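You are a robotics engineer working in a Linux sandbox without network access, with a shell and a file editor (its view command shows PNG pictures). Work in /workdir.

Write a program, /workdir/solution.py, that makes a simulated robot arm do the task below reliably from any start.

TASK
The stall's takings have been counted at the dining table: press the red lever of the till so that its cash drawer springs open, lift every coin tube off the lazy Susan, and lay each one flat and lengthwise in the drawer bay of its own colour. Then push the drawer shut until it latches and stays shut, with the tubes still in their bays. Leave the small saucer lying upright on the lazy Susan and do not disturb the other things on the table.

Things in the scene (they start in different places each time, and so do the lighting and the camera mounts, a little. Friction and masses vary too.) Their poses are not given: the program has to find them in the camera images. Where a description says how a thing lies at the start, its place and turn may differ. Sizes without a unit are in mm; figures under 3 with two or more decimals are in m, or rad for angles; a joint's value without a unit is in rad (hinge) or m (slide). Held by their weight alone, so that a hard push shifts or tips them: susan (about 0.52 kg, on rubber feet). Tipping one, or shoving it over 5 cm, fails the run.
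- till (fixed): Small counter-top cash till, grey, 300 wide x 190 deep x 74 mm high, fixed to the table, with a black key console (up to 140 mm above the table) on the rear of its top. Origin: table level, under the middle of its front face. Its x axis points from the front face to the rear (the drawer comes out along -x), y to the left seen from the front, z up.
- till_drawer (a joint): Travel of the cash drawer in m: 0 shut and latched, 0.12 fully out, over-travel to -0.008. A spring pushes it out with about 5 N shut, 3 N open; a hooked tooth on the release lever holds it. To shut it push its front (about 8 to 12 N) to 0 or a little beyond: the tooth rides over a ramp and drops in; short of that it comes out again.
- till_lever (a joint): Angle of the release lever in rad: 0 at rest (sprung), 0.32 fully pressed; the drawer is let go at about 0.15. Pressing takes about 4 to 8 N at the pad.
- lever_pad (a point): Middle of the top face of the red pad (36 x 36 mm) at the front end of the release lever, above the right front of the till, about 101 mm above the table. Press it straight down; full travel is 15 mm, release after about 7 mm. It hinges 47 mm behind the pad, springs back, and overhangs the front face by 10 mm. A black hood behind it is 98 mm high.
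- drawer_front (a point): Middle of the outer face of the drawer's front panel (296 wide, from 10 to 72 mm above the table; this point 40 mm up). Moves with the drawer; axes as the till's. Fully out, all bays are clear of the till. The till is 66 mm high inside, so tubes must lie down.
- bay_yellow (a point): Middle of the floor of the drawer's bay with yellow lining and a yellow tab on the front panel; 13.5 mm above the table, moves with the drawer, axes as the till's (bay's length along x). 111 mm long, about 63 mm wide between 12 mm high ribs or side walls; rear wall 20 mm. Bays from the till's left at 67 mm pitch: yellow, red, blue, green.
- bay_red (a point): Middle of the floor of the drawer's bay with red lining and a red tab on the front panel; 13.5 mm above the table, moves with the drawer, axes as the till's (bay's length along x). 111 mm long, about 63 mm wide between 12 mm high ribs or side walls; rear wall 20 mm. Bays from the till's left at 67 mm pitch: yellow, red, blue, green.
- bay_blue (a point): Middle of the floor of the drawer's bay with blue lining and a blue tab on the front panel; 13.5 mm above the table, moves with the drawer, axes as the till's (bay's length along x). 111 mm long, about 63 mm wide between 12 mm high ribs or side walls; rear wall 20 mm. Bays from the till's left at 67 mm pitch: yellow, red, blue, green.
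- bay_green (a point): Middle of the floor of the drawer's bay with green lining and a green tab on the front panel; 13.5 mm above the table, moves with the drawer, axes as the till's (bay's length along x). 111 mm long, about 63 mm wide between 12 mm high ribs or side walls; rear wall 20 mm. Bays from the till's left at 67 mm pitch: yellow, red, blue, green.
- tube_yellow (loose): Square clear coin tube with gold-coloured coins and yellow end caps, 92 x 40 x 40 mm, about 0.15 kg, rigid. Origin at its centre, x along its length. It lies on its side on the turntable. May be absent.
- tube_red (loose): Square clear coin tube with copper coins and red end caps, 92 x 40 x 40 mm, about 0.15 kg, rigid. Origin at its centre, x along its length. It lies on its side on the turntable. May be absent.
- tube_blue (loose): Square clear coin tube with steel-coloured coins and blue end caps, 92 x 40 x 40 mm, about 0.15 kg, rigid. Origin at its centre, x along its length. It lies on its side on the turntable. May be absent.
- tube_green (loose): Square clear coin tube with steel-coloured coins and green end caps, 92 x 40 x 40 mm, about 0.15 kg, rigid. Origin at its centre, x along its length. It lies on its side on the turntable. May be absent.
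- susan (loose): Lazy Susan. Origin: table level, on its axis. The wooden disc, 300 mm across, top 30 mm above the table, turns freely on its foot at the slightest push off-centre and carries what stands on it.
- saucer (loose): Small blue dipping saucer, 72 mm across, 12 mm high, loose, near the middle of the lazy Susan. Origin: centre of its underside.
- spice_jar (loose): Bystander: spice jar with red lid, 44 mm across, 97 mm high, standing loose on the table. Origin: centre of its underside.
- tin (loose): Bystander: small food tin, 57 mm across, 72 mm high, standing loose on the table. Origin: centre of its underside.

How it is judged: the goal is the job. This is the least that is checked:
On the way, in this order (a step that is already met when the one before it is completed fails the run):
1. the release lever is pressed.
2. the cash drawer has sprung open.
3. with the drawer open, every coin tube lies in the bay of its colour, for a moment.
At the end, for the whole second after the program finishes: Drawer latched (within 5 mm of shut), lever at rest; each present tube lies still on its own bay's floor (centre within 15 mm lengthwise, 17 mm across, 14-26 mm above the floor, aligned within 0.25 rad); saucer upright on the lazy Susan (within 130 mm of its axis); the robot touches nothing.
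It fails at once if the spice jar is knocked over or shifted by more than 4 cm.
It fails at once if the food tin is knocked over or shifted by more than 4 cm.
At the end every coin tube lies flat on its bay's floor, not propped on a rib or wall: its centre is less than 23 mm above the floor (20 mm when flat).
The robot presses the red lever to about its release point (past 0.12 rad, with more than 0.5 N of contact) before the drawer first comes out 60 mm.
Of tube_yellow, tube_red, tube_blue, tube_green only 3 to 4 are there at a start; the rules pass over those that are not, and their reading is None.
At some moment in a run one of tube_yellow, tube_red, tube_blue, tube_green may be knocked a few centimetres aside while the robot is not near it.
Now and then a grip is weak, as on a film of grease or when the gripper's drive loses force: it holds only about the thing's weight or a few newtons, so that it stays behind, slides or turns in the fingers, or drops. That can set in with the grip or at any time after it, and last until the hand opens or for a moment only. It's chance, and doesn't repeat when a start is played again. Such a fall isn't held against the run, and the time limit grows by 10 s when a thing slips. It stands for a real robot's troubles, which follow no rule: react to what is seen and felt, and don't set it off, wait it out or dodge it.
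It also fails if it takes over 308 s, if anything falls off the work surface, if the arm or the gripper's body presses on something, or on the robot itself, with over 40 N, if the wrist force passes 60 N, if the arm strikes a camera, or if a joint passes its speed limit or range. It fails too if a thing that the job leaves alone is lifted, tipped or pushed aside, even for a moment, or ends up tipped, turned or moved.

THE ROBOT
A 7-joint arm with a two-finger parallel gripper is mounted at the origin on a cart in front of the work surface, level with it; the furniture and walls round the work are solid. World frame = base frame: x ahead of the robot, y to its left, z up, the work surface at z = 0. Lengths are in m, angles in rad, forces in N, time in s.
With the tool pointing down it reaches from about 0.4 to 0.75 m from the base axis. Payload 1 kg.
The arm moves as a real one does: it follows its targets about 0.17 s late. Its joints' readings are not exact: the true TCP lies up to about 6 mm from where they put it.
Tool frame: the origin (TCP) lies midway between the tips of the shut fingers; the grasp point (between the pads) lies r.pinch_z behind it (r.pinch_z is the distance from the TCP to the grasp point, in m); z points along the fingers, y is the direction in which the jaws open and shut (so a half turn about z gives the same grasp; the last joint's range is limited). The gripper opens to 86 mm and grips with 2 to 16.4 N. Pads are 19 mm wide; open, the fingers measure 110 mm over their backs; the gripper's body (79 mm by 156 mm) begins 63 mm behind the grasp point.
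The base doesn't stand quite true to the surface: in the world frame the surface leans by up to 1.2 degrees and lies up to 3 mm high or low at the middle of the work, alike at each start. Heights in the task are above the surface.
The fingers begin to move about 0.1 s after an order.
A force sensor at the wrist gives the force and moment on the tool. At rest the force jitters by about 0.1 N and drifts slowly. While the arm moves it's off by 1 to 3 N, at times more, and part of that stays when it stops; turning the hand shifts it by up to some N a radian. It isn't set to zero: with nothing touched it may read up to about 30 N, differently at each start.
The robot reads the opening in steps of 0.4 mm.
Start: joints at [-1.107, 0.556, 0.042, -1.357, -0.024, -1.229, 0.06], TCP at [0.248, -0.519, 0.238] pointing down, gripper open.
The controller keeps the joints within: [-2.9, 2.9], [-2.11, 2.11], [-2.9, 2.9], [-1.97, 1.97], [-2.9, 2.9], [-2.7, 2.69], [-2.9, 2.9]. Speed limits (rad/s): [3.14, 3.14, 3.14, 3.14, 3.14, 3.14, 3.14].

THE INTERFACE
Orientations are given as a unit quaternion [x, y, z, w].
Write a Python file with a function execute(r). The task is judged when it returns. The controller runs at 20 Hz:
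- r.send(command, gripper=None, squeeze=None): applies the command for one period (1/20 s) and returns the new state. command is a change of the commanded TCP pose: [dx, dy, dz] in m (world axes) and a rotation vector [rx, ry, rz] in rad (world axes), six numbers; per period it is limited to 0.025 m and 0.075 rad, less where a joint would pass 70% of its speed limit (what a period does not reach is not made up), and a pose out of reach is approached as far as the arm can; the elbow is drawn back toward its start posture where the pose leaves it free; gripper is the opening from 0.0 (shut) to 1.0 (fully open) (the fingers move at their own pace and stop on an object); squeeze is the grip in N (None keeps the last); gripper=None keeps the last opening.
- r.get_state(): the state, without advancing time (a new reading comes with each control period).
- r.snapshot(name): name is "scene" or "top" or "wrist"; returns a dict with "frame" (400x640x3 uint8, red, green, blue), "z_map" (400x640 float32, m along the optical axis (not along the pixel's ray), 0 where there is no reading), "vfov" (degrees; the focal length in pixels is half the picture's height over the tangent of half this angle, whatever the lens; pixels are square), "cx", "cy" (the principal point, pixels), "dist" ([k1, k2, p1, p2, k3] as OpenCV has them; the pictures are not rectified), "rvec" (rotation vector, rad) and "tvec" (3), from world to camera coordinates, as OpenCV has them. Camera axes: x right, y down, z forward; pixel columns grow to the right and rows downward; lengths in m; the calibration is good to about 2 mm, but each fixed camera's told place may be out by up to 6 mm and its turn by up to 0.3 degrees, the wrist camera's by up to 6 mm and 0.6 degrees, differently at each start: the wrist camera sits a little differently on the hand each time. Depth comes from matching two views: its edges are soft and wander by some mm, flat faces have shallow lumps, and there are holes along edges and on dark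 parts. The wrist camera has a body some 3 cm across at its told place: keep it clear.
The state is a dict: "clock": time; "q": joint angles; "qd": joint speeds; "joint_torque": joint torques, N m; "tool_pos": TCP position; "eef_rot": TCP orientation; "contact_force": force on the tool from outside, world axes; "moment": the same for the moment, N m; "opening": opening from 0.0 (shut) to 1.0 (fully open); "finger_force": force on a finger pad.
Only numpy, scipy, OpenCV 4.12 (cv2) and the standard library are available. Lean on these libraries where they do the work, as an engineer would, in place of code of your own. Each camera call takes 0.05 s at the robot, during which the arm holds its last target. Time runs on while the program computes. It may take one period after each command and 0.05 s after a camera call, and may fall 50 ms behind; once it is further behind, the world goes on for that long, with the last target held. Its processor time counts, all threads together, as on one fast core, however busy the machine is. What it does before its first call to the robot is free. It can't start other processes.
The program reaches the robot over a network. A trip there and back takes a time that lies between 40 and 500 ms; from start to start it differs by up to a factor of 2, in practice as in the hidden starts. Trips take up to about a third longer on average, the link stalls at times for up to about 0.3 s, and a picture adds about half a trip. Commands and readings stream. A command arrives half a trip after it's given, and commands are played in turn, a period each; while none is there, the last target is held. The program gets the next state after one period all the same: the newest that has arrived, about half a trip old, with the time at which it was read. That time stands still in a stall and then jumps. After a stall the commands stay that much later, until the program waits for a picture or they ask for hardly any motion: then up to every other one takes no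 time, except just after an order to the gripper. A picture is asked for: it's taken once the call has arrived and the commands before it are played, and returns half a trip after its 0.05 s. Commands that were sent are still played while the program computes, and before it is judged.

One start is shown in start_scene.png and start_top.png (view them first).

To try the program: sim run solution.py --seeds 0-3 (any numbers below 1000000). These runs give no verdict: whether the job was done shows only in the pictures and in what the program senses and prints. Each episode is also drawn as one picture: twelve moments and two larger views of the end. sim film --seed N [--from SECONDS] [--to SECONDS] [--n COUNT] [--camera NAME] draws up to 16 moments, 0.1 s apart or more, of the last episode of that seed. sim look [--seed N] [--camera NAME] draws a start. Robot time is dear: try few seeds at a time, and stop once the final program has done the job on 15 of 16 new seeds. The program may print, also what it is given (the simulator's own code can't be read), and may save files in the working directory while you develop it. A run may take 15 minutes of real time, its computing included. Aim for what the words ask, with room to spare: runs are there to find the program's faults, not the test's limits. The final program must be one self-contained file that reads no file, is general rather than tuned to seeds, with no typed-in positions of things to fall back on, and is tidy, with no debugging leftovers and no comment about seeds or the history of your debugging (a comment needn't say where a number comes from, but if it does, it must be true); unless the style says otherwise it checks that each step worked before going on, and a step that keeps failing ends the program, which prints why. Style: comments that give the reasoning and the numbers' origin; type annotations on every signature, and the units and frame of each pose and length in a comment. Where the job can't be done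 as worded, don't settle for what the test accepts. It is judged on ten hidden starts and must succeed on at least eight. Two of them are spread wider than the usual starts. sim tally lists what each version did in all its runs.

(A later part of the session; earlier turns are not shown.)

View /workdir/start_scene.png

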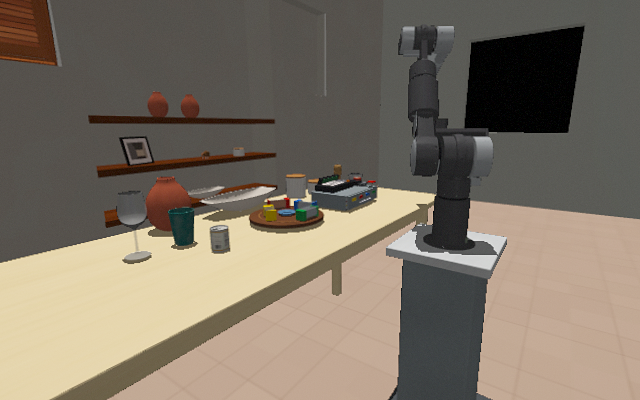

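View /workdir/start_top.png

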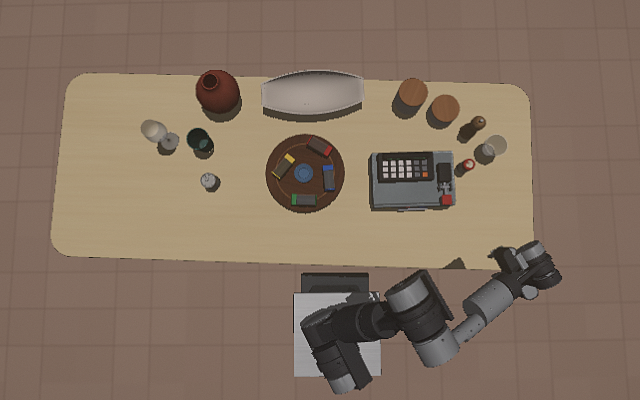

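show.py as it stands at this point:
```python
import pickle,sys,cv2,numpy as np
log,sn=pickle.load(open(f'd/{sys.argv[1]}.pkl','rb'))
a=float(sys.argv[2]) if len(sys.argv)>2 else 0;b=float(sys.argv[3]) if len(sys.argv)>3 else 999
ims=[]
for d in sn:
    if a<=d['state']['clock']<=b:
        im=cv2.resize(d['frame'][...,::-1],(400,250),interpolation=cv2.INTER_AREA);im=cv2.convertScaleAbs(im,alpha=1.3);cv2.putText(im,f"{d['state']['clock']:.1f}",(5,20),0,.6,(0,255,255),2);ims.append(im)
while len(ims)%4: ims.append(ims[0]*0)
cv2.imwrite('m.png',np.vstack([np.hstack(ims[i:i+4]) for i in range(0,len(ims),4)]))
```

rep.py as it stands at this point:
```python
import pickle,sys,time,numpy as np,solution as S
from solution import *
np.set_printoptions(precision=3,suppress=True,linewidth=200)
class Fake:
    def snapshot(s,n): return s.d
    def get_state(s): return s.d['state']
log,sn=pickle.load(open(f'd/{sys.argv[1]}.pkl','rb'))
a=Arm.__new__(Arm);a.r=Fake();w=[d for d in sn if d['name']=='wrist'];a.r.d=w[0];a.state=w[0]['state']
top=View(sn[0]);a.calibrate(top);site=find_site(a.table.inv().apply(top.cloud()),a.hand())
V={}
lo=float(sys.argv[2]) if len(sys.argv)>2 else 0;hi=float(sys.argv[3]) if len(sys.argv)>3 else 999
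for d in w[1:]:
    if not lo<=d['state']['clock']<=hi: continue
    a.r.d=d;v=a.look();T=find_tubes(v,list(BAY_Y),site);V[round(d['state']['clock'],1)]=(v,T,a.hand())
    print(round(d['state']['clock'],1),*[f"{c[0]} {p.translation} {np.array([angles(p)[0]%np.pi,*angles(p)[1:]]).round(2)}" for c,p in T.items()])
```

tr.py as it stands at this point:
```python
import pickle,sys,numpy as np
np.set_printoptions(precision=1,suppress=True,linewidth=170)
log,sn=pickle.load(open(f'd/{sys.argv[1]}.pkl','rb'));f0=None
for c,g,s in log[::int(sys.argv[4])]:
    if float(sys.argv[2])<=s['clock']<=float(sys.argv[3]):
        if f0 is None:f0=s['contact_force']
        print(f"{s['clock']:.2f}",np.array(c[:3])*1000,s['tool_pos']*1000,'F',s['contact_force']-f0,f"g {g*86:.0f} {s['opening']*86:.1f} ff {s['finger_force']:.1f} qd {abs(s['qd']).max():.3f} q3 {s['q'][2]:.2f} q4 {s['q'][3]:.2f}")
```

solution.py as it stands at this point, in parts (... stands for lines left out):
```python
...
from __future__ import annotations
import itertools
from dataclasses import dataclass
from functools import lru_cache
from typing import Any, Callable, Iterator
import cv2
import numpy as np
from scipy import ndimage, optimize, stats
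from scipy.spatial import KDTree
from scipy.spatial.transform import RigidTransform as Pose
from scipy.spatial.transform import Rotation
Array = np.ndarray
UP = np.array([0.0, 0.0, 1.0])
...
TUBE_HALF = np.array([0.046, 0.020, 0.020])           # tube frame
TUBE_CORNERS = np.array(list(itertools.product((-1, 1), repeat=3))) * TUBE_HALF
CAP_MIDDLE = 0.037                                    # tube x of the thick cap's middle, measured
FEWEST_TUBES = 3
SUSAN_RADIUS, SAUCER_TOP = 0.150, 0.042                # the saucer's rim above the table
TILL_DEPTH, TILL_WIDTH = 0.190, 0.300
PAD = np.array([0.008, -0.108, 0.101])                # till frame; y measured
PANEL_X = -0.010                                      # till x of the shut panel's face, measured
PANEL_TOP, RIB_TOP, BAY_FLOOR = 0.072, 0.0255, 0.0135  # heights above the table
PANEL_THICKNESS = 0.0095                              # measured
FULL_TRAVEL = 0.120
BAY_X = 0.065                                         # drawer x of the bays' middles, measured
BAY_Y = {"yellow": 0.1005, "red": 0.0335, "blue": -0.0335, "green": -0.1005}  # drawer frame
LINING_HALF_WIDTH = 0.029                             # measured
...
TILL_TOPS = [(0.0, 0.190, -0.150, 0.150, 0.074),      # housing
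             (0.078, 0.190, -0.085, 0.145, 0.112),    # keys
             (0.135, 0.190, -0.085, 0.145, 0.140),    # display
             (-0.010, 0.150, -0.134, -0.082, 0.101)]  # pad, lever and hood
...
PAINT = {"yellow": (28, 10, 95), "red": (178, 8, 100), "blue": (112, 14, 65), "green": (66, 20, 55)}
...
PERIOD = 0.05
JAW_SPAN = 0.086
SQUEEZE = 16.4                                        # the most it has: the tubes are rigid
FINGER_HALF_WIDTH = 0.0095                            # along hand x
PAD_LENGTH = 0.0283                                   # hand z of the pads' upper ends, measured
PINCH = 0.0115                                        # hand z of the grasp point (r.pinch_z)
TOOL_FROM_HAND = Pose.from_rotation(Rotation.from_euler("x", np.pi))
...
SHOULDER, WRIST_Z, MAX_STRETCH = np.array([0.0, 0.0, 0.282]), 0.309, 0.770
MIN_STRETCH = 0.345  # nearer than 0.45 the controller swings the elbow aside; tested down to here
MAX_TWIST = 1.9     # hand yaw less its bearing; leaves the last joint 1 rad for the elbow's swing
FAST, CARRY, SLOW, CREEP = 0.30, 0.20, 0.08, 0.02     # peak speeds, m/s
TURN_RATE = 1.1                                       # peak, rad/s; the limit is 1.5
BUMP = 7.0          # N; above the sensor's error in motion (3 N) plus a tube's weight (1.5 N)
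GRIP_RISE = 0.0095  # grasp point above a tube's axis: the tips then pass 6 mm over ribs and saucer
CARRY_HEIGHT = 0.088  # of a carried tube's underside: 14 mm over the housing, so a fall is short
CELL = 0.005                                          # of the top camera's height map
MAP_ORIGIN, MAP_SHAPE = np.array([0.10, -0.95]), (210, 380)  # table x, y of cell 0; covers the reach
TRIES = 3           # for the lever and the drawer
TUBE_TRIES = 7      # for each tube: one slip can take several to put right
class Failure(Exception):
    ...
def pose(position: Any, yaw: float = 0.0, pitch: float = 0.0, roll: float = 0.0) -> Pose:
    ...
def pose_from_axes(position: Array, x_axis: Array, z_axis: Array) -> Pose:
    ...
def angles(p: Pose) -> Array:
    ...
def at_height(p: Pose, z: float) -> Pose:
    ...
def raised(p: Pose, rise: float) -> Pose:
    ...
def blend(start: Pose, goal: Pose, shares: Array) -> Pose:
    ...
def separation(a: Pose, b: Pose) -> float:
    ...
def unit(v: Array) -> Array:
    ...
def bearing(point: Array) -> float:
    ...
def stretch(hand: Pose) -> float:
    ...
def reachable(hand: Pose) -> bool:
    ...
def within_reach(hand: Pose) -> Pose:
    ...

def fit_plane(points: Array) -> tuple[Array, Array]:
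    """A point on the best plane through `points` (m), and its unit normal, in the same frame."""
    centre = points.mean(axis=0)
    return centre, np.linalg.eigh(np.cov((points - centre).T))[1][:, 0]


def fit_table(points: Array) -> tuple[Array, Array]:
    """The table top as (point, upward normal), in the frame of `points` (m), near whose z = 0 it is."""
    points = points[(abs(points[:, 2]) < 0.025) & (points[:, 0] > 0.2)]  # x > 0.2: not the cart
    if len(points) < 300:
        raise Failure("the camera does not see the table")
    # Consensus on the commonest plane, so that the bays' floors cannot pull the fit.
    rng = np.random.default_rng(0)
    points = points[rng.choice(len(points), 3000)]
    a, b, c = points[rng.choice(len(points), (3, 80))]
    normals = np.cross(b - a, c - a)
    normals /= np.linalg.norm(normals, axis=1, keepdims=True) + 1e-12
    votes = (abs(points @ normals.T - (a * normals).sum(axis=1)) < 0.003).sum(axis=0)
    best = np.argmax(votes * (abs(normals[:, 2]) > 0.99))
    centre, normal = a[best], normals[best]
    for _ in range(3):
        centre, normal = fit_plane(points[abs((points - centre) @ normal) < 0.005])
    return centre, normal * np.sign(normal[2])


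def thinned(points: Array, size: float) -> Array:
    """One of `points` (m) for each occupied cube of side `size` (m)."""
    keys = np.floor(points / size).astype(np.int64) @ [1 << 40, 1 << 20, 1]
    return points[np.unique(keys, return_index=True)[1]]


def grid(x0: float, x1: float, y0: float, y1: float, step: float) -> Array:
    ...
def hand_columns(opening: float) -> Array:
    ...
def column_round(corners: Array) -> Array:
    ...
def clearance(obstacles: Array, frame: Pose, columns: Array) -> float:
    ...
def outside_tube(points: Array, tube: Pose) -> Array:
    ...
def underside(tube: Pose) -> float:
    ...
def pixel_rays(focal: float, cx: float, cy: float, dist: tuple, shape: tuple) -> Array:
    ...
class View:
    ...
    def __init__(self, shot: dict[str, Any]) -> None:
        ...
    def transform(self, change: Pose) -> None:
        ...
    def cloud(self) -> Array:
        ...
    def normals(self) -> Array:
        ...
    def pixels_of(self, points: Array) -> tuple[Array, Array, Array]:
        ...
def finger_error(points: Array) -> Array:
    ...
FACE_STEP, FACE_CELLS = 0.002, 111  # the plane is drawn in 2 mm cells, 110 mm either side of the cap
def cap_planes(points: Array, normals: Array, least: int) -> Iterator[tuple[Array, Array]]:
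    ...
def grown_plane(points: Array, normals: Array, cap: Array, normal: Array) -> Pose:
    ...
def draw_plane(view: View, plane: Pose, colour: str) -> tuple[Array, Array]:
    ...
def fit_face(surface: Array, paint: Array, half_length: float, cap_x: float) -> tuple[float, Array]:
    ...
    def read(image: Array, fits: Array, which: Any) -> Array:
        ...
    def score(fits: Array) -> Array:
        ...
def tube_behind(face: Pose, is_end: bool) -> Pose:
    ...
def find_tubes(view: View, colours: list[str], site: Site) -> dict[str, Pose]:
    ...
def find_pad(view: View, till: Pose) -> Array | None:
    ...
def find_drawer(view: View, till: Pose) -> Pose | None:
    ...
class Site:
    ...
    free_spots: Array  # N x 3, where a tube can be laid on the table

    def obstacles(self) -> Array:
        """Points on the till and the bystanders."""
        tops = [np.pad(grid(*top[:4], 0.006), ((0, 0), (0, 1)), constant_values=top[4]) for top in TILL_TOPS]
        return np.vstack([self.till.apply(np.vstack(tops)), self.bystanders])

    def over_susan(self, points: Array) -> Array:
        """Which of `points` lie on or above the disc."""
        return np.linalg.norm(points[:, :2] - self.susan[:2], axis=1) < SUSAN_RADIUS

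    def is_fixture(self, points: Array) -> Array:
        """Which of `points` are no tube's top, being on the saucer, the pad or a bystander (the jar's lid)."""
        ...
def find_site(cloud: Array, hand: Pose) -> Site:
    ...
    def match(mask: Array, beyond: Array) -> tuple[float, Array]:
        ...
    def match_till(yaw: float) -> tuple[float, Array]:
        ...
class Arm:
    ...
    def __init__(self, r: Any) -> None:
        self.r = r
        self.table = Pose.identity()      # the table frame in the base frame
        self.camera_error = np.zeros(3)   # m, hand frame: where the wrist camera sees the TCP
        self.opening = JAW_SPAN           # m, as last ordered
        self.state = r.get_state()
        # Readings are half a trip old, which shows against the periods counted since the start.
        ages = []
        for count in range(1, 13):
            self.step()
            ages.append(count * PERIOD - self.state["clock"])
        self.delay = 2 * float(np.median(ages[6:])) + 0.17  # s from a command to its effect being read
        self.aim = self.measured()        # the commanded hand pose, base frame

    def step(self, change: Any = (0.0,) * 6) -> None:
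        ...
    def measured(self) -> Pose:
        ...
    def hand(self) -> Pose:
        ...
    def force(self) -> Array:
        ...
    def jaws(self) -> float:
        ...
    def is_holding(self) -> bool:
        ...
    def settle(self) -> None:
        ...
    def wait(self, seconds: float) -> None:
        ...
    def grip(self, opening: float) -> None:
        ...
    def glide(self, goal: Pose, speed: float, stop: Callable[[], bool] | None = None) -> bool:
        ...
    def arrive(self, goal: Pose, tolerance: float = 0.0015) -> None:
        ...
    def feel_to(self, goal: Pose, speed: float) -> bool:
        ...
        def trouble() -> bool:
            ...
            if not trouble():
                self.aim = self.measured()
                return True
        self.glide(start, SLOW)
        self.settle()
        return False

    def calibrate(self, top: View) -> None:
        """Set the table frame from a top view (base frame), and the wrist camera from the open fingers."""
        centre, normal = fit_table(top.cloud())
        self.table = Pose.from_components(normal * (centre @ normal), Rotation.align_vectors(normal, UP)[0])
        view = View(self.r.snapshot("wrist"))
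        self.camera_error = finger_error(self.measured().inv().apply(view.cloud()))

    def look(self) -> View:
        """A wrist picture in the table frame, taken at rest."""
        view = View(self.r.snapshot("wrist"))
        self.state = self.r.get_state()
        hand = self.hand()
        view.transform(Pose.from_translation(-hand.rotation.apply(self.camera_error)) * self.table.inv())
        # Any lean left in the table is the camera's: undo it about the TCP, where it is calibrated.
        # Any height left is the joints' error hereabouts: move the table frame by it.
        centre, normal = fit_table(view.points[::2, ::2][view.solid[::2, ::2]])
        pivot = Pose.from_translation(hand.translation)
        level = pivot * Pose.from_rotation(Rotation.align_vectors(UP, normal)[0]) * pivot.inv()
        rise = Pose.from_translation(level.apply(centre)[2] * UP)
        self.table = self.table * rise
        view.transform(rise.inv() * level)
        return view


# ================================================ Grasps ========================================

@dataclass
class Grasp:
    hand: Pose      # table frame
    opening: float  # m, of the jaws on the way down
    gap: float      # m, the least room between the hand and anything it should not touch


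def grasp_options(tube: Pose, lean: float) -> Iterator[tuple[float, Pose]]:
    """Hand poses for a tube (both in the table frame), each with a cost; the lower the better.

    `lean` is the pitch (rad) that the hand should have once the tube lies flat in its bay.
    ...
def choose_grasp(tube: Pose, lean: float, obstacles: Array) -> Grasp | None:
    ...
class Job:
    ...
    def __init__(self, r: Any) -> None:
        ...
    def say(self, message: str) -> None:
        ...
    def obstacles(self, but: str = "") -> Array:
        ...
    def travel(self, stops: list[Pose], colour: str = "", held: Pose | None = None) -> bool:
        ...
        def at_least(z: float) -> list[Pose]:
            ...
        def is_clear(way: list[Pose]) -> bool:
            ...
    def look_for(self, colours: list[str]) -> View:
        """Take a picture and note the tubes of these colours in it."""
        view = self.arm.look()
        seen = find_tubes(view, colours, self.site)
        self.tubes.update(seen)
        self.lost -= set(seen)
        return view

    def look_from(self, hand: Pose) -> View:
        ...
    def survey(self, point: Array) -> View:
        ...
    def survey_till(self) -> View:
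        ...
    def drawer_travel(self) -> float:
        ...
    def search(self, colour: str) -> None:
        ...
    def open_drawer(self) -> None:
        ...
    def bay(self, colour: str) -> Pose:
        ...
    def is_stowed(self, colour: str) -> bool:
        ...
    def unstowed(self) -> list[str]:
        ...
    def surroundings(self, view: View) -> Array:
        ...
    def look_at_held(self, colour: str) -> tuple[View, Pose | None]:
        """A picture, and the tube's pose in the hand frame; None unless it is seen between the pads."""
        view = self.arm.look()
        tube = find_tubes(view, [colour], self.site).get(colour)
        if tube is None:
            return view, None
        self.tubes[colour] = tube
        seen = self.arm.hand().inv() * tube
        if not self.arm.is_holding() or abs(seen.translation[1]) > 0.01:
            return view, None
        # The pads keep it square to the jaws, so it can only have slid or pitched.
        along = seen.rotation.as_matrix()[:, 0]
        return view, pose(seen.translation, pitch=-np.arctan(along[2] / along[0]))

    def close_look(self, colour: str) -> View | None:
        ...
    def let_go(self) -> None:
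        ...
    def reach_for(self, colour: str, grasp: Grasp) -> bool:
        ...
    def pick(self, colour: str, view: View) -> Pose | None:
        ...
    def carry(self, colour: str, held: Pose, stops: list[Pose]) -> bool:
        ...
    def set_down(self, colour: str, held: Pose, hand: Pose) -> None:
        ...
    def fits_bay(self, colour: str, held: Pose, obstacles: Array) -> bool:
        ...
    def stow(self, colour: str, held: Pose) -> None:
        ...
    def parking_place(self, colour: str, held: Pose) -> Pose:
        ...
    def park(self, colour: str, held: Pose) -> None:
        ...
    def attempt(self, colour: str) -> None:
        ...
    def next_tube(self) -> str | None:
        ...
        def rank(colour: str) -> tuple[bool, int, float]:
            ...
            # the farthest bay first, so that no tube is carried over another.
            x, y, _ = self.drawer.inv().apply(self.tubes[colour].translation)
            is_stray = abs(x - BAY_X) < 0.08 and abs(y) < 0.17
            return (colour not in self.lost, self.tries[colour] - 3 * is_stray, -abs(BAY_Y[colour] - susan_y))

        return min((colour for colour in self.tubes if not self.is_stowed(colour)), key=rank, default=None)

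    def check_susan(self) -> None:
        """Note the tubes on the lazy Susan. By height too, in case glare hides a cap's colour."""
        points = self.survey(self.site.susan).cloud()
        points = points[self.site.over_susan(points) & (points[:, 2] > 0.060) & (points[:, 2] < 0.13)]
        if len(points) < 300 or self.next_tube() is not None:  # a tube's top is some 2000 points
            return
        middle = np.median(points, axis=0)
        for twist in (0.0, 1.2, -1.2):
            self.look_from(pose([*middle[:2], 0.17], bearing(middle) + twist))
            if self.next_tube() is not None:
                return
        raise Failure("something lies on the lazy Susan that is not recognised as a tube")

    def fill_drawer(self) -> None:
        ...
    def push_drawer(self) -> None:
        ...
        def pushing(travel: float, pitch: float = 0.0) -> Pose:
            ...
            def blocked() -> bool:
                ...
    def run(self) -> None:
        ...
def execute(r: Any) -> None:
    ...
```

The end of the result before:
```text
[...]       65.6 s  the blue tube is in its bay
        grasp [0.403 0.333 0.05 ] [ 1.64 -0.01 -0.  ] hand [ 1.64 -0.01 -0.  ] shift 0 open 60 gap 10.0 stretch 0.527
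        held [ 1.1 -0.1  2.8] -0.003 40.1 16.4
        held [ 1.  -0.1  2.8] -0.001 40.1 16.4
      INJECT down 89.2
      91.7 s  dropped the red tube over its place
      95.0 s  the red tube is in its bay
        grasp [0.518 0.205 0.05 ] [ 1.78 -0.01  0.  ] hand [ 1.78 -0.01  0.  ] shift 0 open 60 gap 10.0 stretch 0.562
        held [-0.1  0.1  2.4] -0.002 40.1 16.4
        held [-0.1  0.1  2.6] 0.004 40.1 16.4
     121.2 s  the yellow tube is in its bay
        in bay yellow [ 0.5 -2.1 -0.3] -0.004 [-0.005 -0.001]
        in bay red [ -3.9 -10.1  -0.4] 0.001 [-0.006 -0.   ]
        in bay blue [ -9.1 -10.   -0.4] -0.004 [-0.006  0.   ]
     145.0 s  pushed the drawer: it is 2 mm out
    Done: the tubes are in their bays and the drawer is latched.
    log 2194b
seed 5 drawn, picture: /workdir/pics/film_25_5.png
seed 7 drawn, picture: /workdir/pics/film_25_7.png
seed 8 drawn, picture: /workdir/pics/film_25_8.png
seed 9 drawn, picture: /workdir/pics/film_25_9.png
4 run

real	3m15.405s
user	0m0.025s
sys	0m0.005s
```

```bash
cd /workdir; python3 - <<'E'
exec(open('ed.py').read())
a=s.index("def fit_table(");b=s.index("def thinned")
s=s[:a]+'''def fit_table(points: Array) -> tuple[Array, Array] | None:
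    """The table top as (point, upward normal) among `points` (m, in a frame whose z = 0 is close to it)."""
    points = points[(abs(points[:, 2]) < 0.025) & (points[:, 0] > 0.2)]  # x > 0.2: not the cart
    if len(points) < 300:
        return None
    inliers = abs(points[:, 2] - np.median(points[:, 2])) < 0.010
    for tolerance in (0.008, 0.005, 0.003, 0.003):
        centre = points[inliers].mean(axis=0)
        moments = np.cov((points[inliers] - centre).T)
        # A strip less than some 3 cm wide says little about its slope: the ridge keeps that level.
        slope = np.linalg.solve(moments[:2, :2] + 0.01 ** 2 * np.eye(2), moments[:2, 2])
        normal = unit(np.append(-slope, 1.0))
        inliers = abs((points - centre) @ normal) < tolerance
    return centre, normal


'''+s[b:]
a=s.index("    def calibrate(self");b=s.index("# ================================================ Grasps")
s=s[:a]+'''    def calibrate(self, top: View) -> None:
        """Set the table frame from a top view (base frame), and the wrist camera from the open fingers."""
        plane = fit_table(top.cloud())
        if plane is None:
            raise Failure("the top camera does not see the table")
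        centre, normal = plane
        self.table = Pose.from_components(normal * (centre @ normal), Rotation.align_vectors(normal, UP)[0])
        view = View(self.r.snapshot("wrist"))
        self.camera_fix = Pose.from_translation(-finger_error(self.measured().inv().apply(view.cloud())))

    def look(self, site: Site) -> View:
        """A wrist picture in the table frame, taken at rest."""
        view = View(self.r.snapshot("wrist"))
        self.state = self.r.get_state()
        hand = self.hand()
        view.transform(hand * self.camera_fix * self.measured().inv())
        points = view.points[::2, ::2][view.solid[::2, ::2]]
        plane = fit_table(points[~site.over_till(points) & ~site.over_susan(points)])
        if plane is not None:
            # Any lean left in the table is the camera's: undo it about the TCP, where it is calibrated.
            # Any height left is the joints' error hereabouts: move the table frame by it.
            centre, normal = plane
            turn = Pose.from_rotation(Rotation.align_vectors(UP, normal)[0])
            self.camera_fix = Pose.from_rotation((hand.inv() * turn * hand).rotation) * self.camera_fix
            level = Pose.from_translation(hand.translation) * turn * Pose.from_translation(-hand.translation)
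            rise = Pose.from_translation(level.apply(centre)[2] * UP)
            self.table = self.table * rise
            view.transform(rise.inv() * level)
        return view


'''+s[b:]
rep("        self.camera_error = np.zeros(3)   # m, hand frame: where the wrist camera sees the TCP\n","        self.camera_fix = Pose.identity()  # hand frame: takes what the wrist camera sees to its true place\n")
rep("        self.table = Pose.identity()      # the","        self.table = Pose.identity()       # the")
rep("        self.opening = JAW_SPAN           # m","        self.opening = JAW_SPAN            # m")
s=s.replace("self.arm.look()","self.arm.look(self.site)")
rep('''    def over_susan(''','''    def over_till(self, points: Array) -> Array:
        """Which of `points` lie on or above the till or the open drawer, or within 1 cm of them."""
        x, y, _ = self.till.inv().apply(points).T
        return (x > PANEL_X - FULL_TRAVEL - 0.01) & (x < TILL_DEPTH + 0.01) & (abs(y) < TILL_WIDTH / 2 + 0.01)

    def over_susan(''')
a=s.index("        def rank(");b=s.index("    def check_susan")
s=s[:a]+'''        def rank(colour: str) -> tuple[bool, bool, int, float]:
            # A lost tube first, then any stray in the drawer, as either may block a bay. Then the
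            # farthest bay first, so that no tube is carried over another.
            is_stray = self.site.over_till(self.tubes[colour].translation[None])[0]
            return colour not in self.lost, not is_stray, self.tries[colour], -abs(BAY_Y[colour] - susan_y)

        return min((colour for colour in self.unstowed() if colour in self.tubes), key=rank, default=None)

'''+s[b:]
save()
h=open('harness.txt').read()
h=h.replace("(self.arm.camera_error*1000)","(self.arm.camera_fix.translation*1000)")
h=h.replace("pickle.dump((log,snaps),open(f'd/{tag}.pkl','wb'))","""[os.remove('d/'+f) for f in os.listdir('d') if f.startswith(tag)]
        pickle.dump((log,snaps[:20]),open(f'd/{tag}.pkl','wb'))
        for k in range(20,len(snaps),20): pickle.dump(snaps[k:k+20],open(f'd/{tag}.{k:03d}','wb'))""")
open('harness.txt','w').write(h)
open('ld.py','w').write('''import pickle,glob
def load(t):
    log,sn=pickle.load(open(f'd/{t}.pkl','rb'))
    for f in sorted(glob.glob(f'd/{t}.[0-9]*')): sn+=pickle.load(open(f,'rb'))
    return log,sn
''')
E
sed -i "s/pickle.load(open(f'd\/{sys.argv\[1\]}.pkl','rb'))/__import__('ld').load(sys.argv[1])/" show.py tr.py rep.py; sed -i 's/a.look()/a.look(site)/' rep.py col.py off.py
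python3 - <<'E'
s=open('/workdir/rep.py').read()
s=s.replace("print(round(d['state']['clock'],1),","print(round(d['state']['clock'],1),'z',round(a.table.translation[2]*1000,1),a.camera_fix.rotation.as_rotvec(),")
open('/workdir/rep.py','w').write(s)
E
python3 rep.py 10c60 | cut -c1-220; python3 show.py 10c60 20 90
```

View /workdir/m.png

```text
6.1 z -2.3 [ 0.006  0.007 -0.   ] b [ 0.594 -0.299  0.05 ] [ 1.14 -0.01 -0.01] g [ 0.478 -0.315  0.05 ] [ 2.56 -0.   -0.  ] y [ 0.433 -0.201  0.05 ] [ 3.   -0.01  0.  ]
9.8 z -2.7 [ 0.004  0.006 -0.   ]
19.6 z -2.6 [ 0.004  0.007 -0.   ]
23.4 z -2.5 [0.009 0.007 0.   ] g [ 0.469 -0.26   0.05 ] [ 2.16  0.   -0.  ] y [ 0.448 -0.176  0.05 ] [ 2.68 -0.01  0.01]
25.2 z -2.4 [ 0.006  0.007 -0.   ] g [ 0.469 -0.26   0.05 ] [ 2.16 -0.    0.  ] y [ 0.448 -0.176  0.05 ] [ 2.68 -0.01  0.01]
27.1 z -2.4 [ 0.006  0.007 -0.   ] g [ 0.469 -0.26   0.05 ] [ 2.16 -0.01  0.  ] y [ 0.448 -0.176  0.05 ] [ 2.68 -0.01  0.01]
33.6 z -2.4 [ 0.006  0.007 -0.   ] g [ 0.47 -0.26  0.05] [ 2.17 -0.01 -0.  ] y [ 0.448 -0.176  0.075] [ 2.69 -0.01  0.  ]
39.8 z -2.5 [ 0.007  0.007 -0.   ] g [ 0.468 -0.258  0.05 ] [ 2.16 -0.   -0.01] y [0.516 0.052 0.02 ] [ 2.96 -0.    0.  ] b [ 0.57  -0.32   0.052] [ 0.83 -0.06  0.01]
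42.4 z -2.4 [ 0.005  0.007 -0.   ] y [0.516 0.054 0.02 ] [ 2.98 -0.01  0.  ]
45.6 z -2.5 [0.006 0.007 0.   ] y [0.517 0.053 0.02 ] [ 2.98 -0.01 -0.  ]
52.3 z -2.5 [0.006 0.006 0.   ] y [0.516 0.052 0.044] [ 2.98 -0.01  0.  ]
57.3 z -2.6 [0.004 0.006 0.   ] y [0.464 0.355 0.108] [ 0.09  0.   -0.1 ]
65.6 z -2.5 [0.004 0.006 0.   ] y [0.464 0.351 0.033] [ 0.18 -0.01 -0.  ]
70.9 z -1.9 [ 0.014 -0.     0.   ] b [ 0.572 -0.32   0.05 ] [ 0.83 -0.01 -0.  ] g [ 0.472 -0.26   0.05 ] [ 2.17 -0.   -0.  ]
72.7 z -1.9 [ 0.014 -0.     0.   ] g [ 0.472 -0.26   0.05 ] [ 2.17 -0.   -0.  ] b [ 0.572 -0.321  0.05 ] [ 0.82 -0.01  0.  ]
79.2 z -1.9 [ 0.014 -0.     0.   ] g [ 0.472 -0.26   0.05 ] [ 2.17 -0.01 -0.  ] b [ 0.572 -0.321  0.075] [ 0.83 -0.01 -0.  ]
90.0 z -2.6 [0.008 0.006 0.   ] y [0.465 0.349 0.033] [ 0.18 -0.01  0.  ] b [0.471 0.22  0.033] [ 0.08 -0.01 -0.01]
94.4 z -2.2 [0.002 0.006 0.   ] g [ 0.469 -0.261  0.05 ] [ 2.16 -0.01 -0.  ]
96.9 z -2.3 [0.002 0.006 0.   ] g [ 0.47  -0.262  0.05 ] [ 2.16 -0.01 -0.  ]
103.3 z -2.3 [0.002 0.006 0.   ] g [ 0.469 -0.262  0.076] [ 2.17 -0.01 -0.  ]
108.4 z -2.6 [0.005 0.007 0.   ] y [0.466 0.348 0.033] [ 0.18 -0.01  0.  ] g [0.482 0.155 0.108] [0.09 0.   0.  ] b [0.473 0.219 0.033] [ 0.09 -0.01  0.  ]
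117.3 z -2.5 [0.006 0.007 0.   ] y [0.466 0.348 0.033] [ 0.17 -0.01  0.01] g [0.488 0.157 0.033] [ 0.09 -0.01  0.  ] b [0.474 0.219 0.033] [ 0.09 -0.01  0.  ]
122.3 z -2.2 [0.006 0.007 0.   ] g [0.489 0.152 0.033] [ 0.09 -0.01 -0.  ] b [0.473 0.215 0.033] [ 0.09 -0.01 -0.  ]
126.1 z -2.6 [0.004 0.007 0.   ] g [0.487 0.158 0.033] [ 0.1  -0.01  0.  ] y [0.464 0.349 0.033] [ 0.17 -0.01 -0.  ] b [0.471 0.22  0.033] [ 0.09 -0.01  0.  ]
141.4 z -2.6 [0.005 0.007 0.   ]
```

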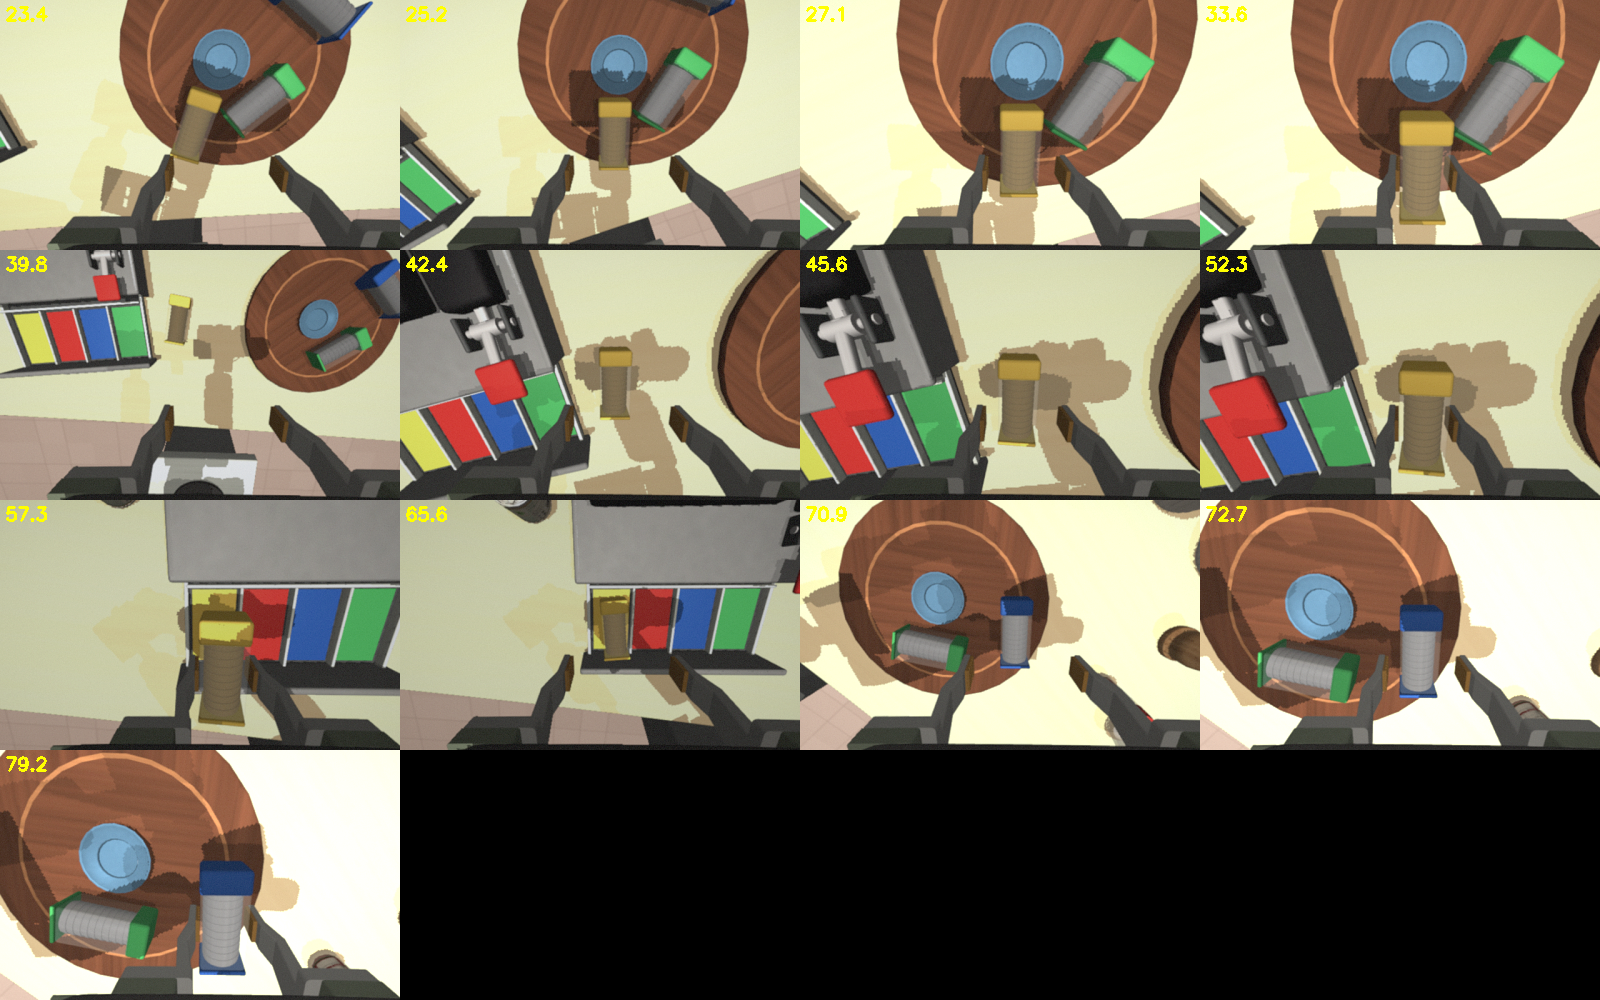

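```bash
cd /workdir; cat > col2.py <<'E'
import pickle,sys,glob,numpy as np,cv2,ld
from solution import *
np.set_printoptions(precision=0,suppress=True,linewidth=200)
class Fake:
    def snapshot(s,n): return s.d
    def get_state(s): return s.d['state']
S={c:[] for c in BAY_Y};B={c:[] for c in BAY_Y}
for f in glob.glob('d/?????.pkl'):
    try: log,sn=ld.load(f[2:7])
    except Exception: continue
    a=Arm.__new__(Arm);a.r=Fake();a.r.d=sn[1];a.state=sn[1]['state'];top=View(sn[0]);a.calibrate(top);site=find_site(a.table.inv().apply(top.cloud()),a.hand())
    for d in sn[2:]:
        a.r.d=d;v=a.look(site);hsv=cv2.cvtColor(cv2.blur(d['frame'],(3,3)),cv2.COLOR_RGB2HSV).astype(int)[v.solid]
        for c,t in find_tubes(v,list(BAY_Y),site).items():
            P=t.inv().apply(v.cloud());m=(abs(P-[.037,0,.02])<[.006,.016,.003]).all(1);b=(abs(P-[-.02,0,.02])<[.015,.016,.003]).all(1)
            for mm,D in((m,S),(b,B)):
                if mm.sum()>20: h=hsv[mm].copy();h[:,0]=(h[:,0]+30)%180-30;D[c].append(np.median(h,0))
for c in S:
    for D,n in((S,'cap'),(B,'body')): print(c,n,len(D[c]),*np.percentile(D[c],[0,2,50,98,100],axis=0).T)
E
python3 col2.py
```

```text
yellow cap 68 [22. 22. 25. 31. 31.] [115. 121. 147. 159. 160.] [ 70.  94. 166. 238. 242.]
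yellow body 70 [19. 19. 20. 21. 21.] [ 87.  88.  90.  99. 100.] [ 81.  83.  99. 142. 144.]
red cap 61 [0. 0. 1. 3. 3.] [161. 163. 178. 188. 190.] [ 92.  94. 148. 217. 222.]
red body 61 [11. 11. 11. 12. 12.] [ 78.  78.  90. 100. 101.] [ 86.  88. 103. 133. 134.]
blue cap 80 [108. 109. 110. 111. 112.] [120. 125. 170. 181. 184.] [ 69.  74. 136. 181. 190.]
blue body 81 [ 0.  3. 30. 60. 60.] [ 5.  5.  6. 14. 15.] [ 73.  81.  98. 126. 128.]
green cap 72 [62. 62. 66. 67. 67.] [110. 113. 136. 140. 141.] [ 57.  80. 125. 170. 172.]
green body 71 [ 0. 10. 30. 45. 45.] [ 3.  4.  6. 17. 19.] [ 82.  83.  98. 139. 148.]
```

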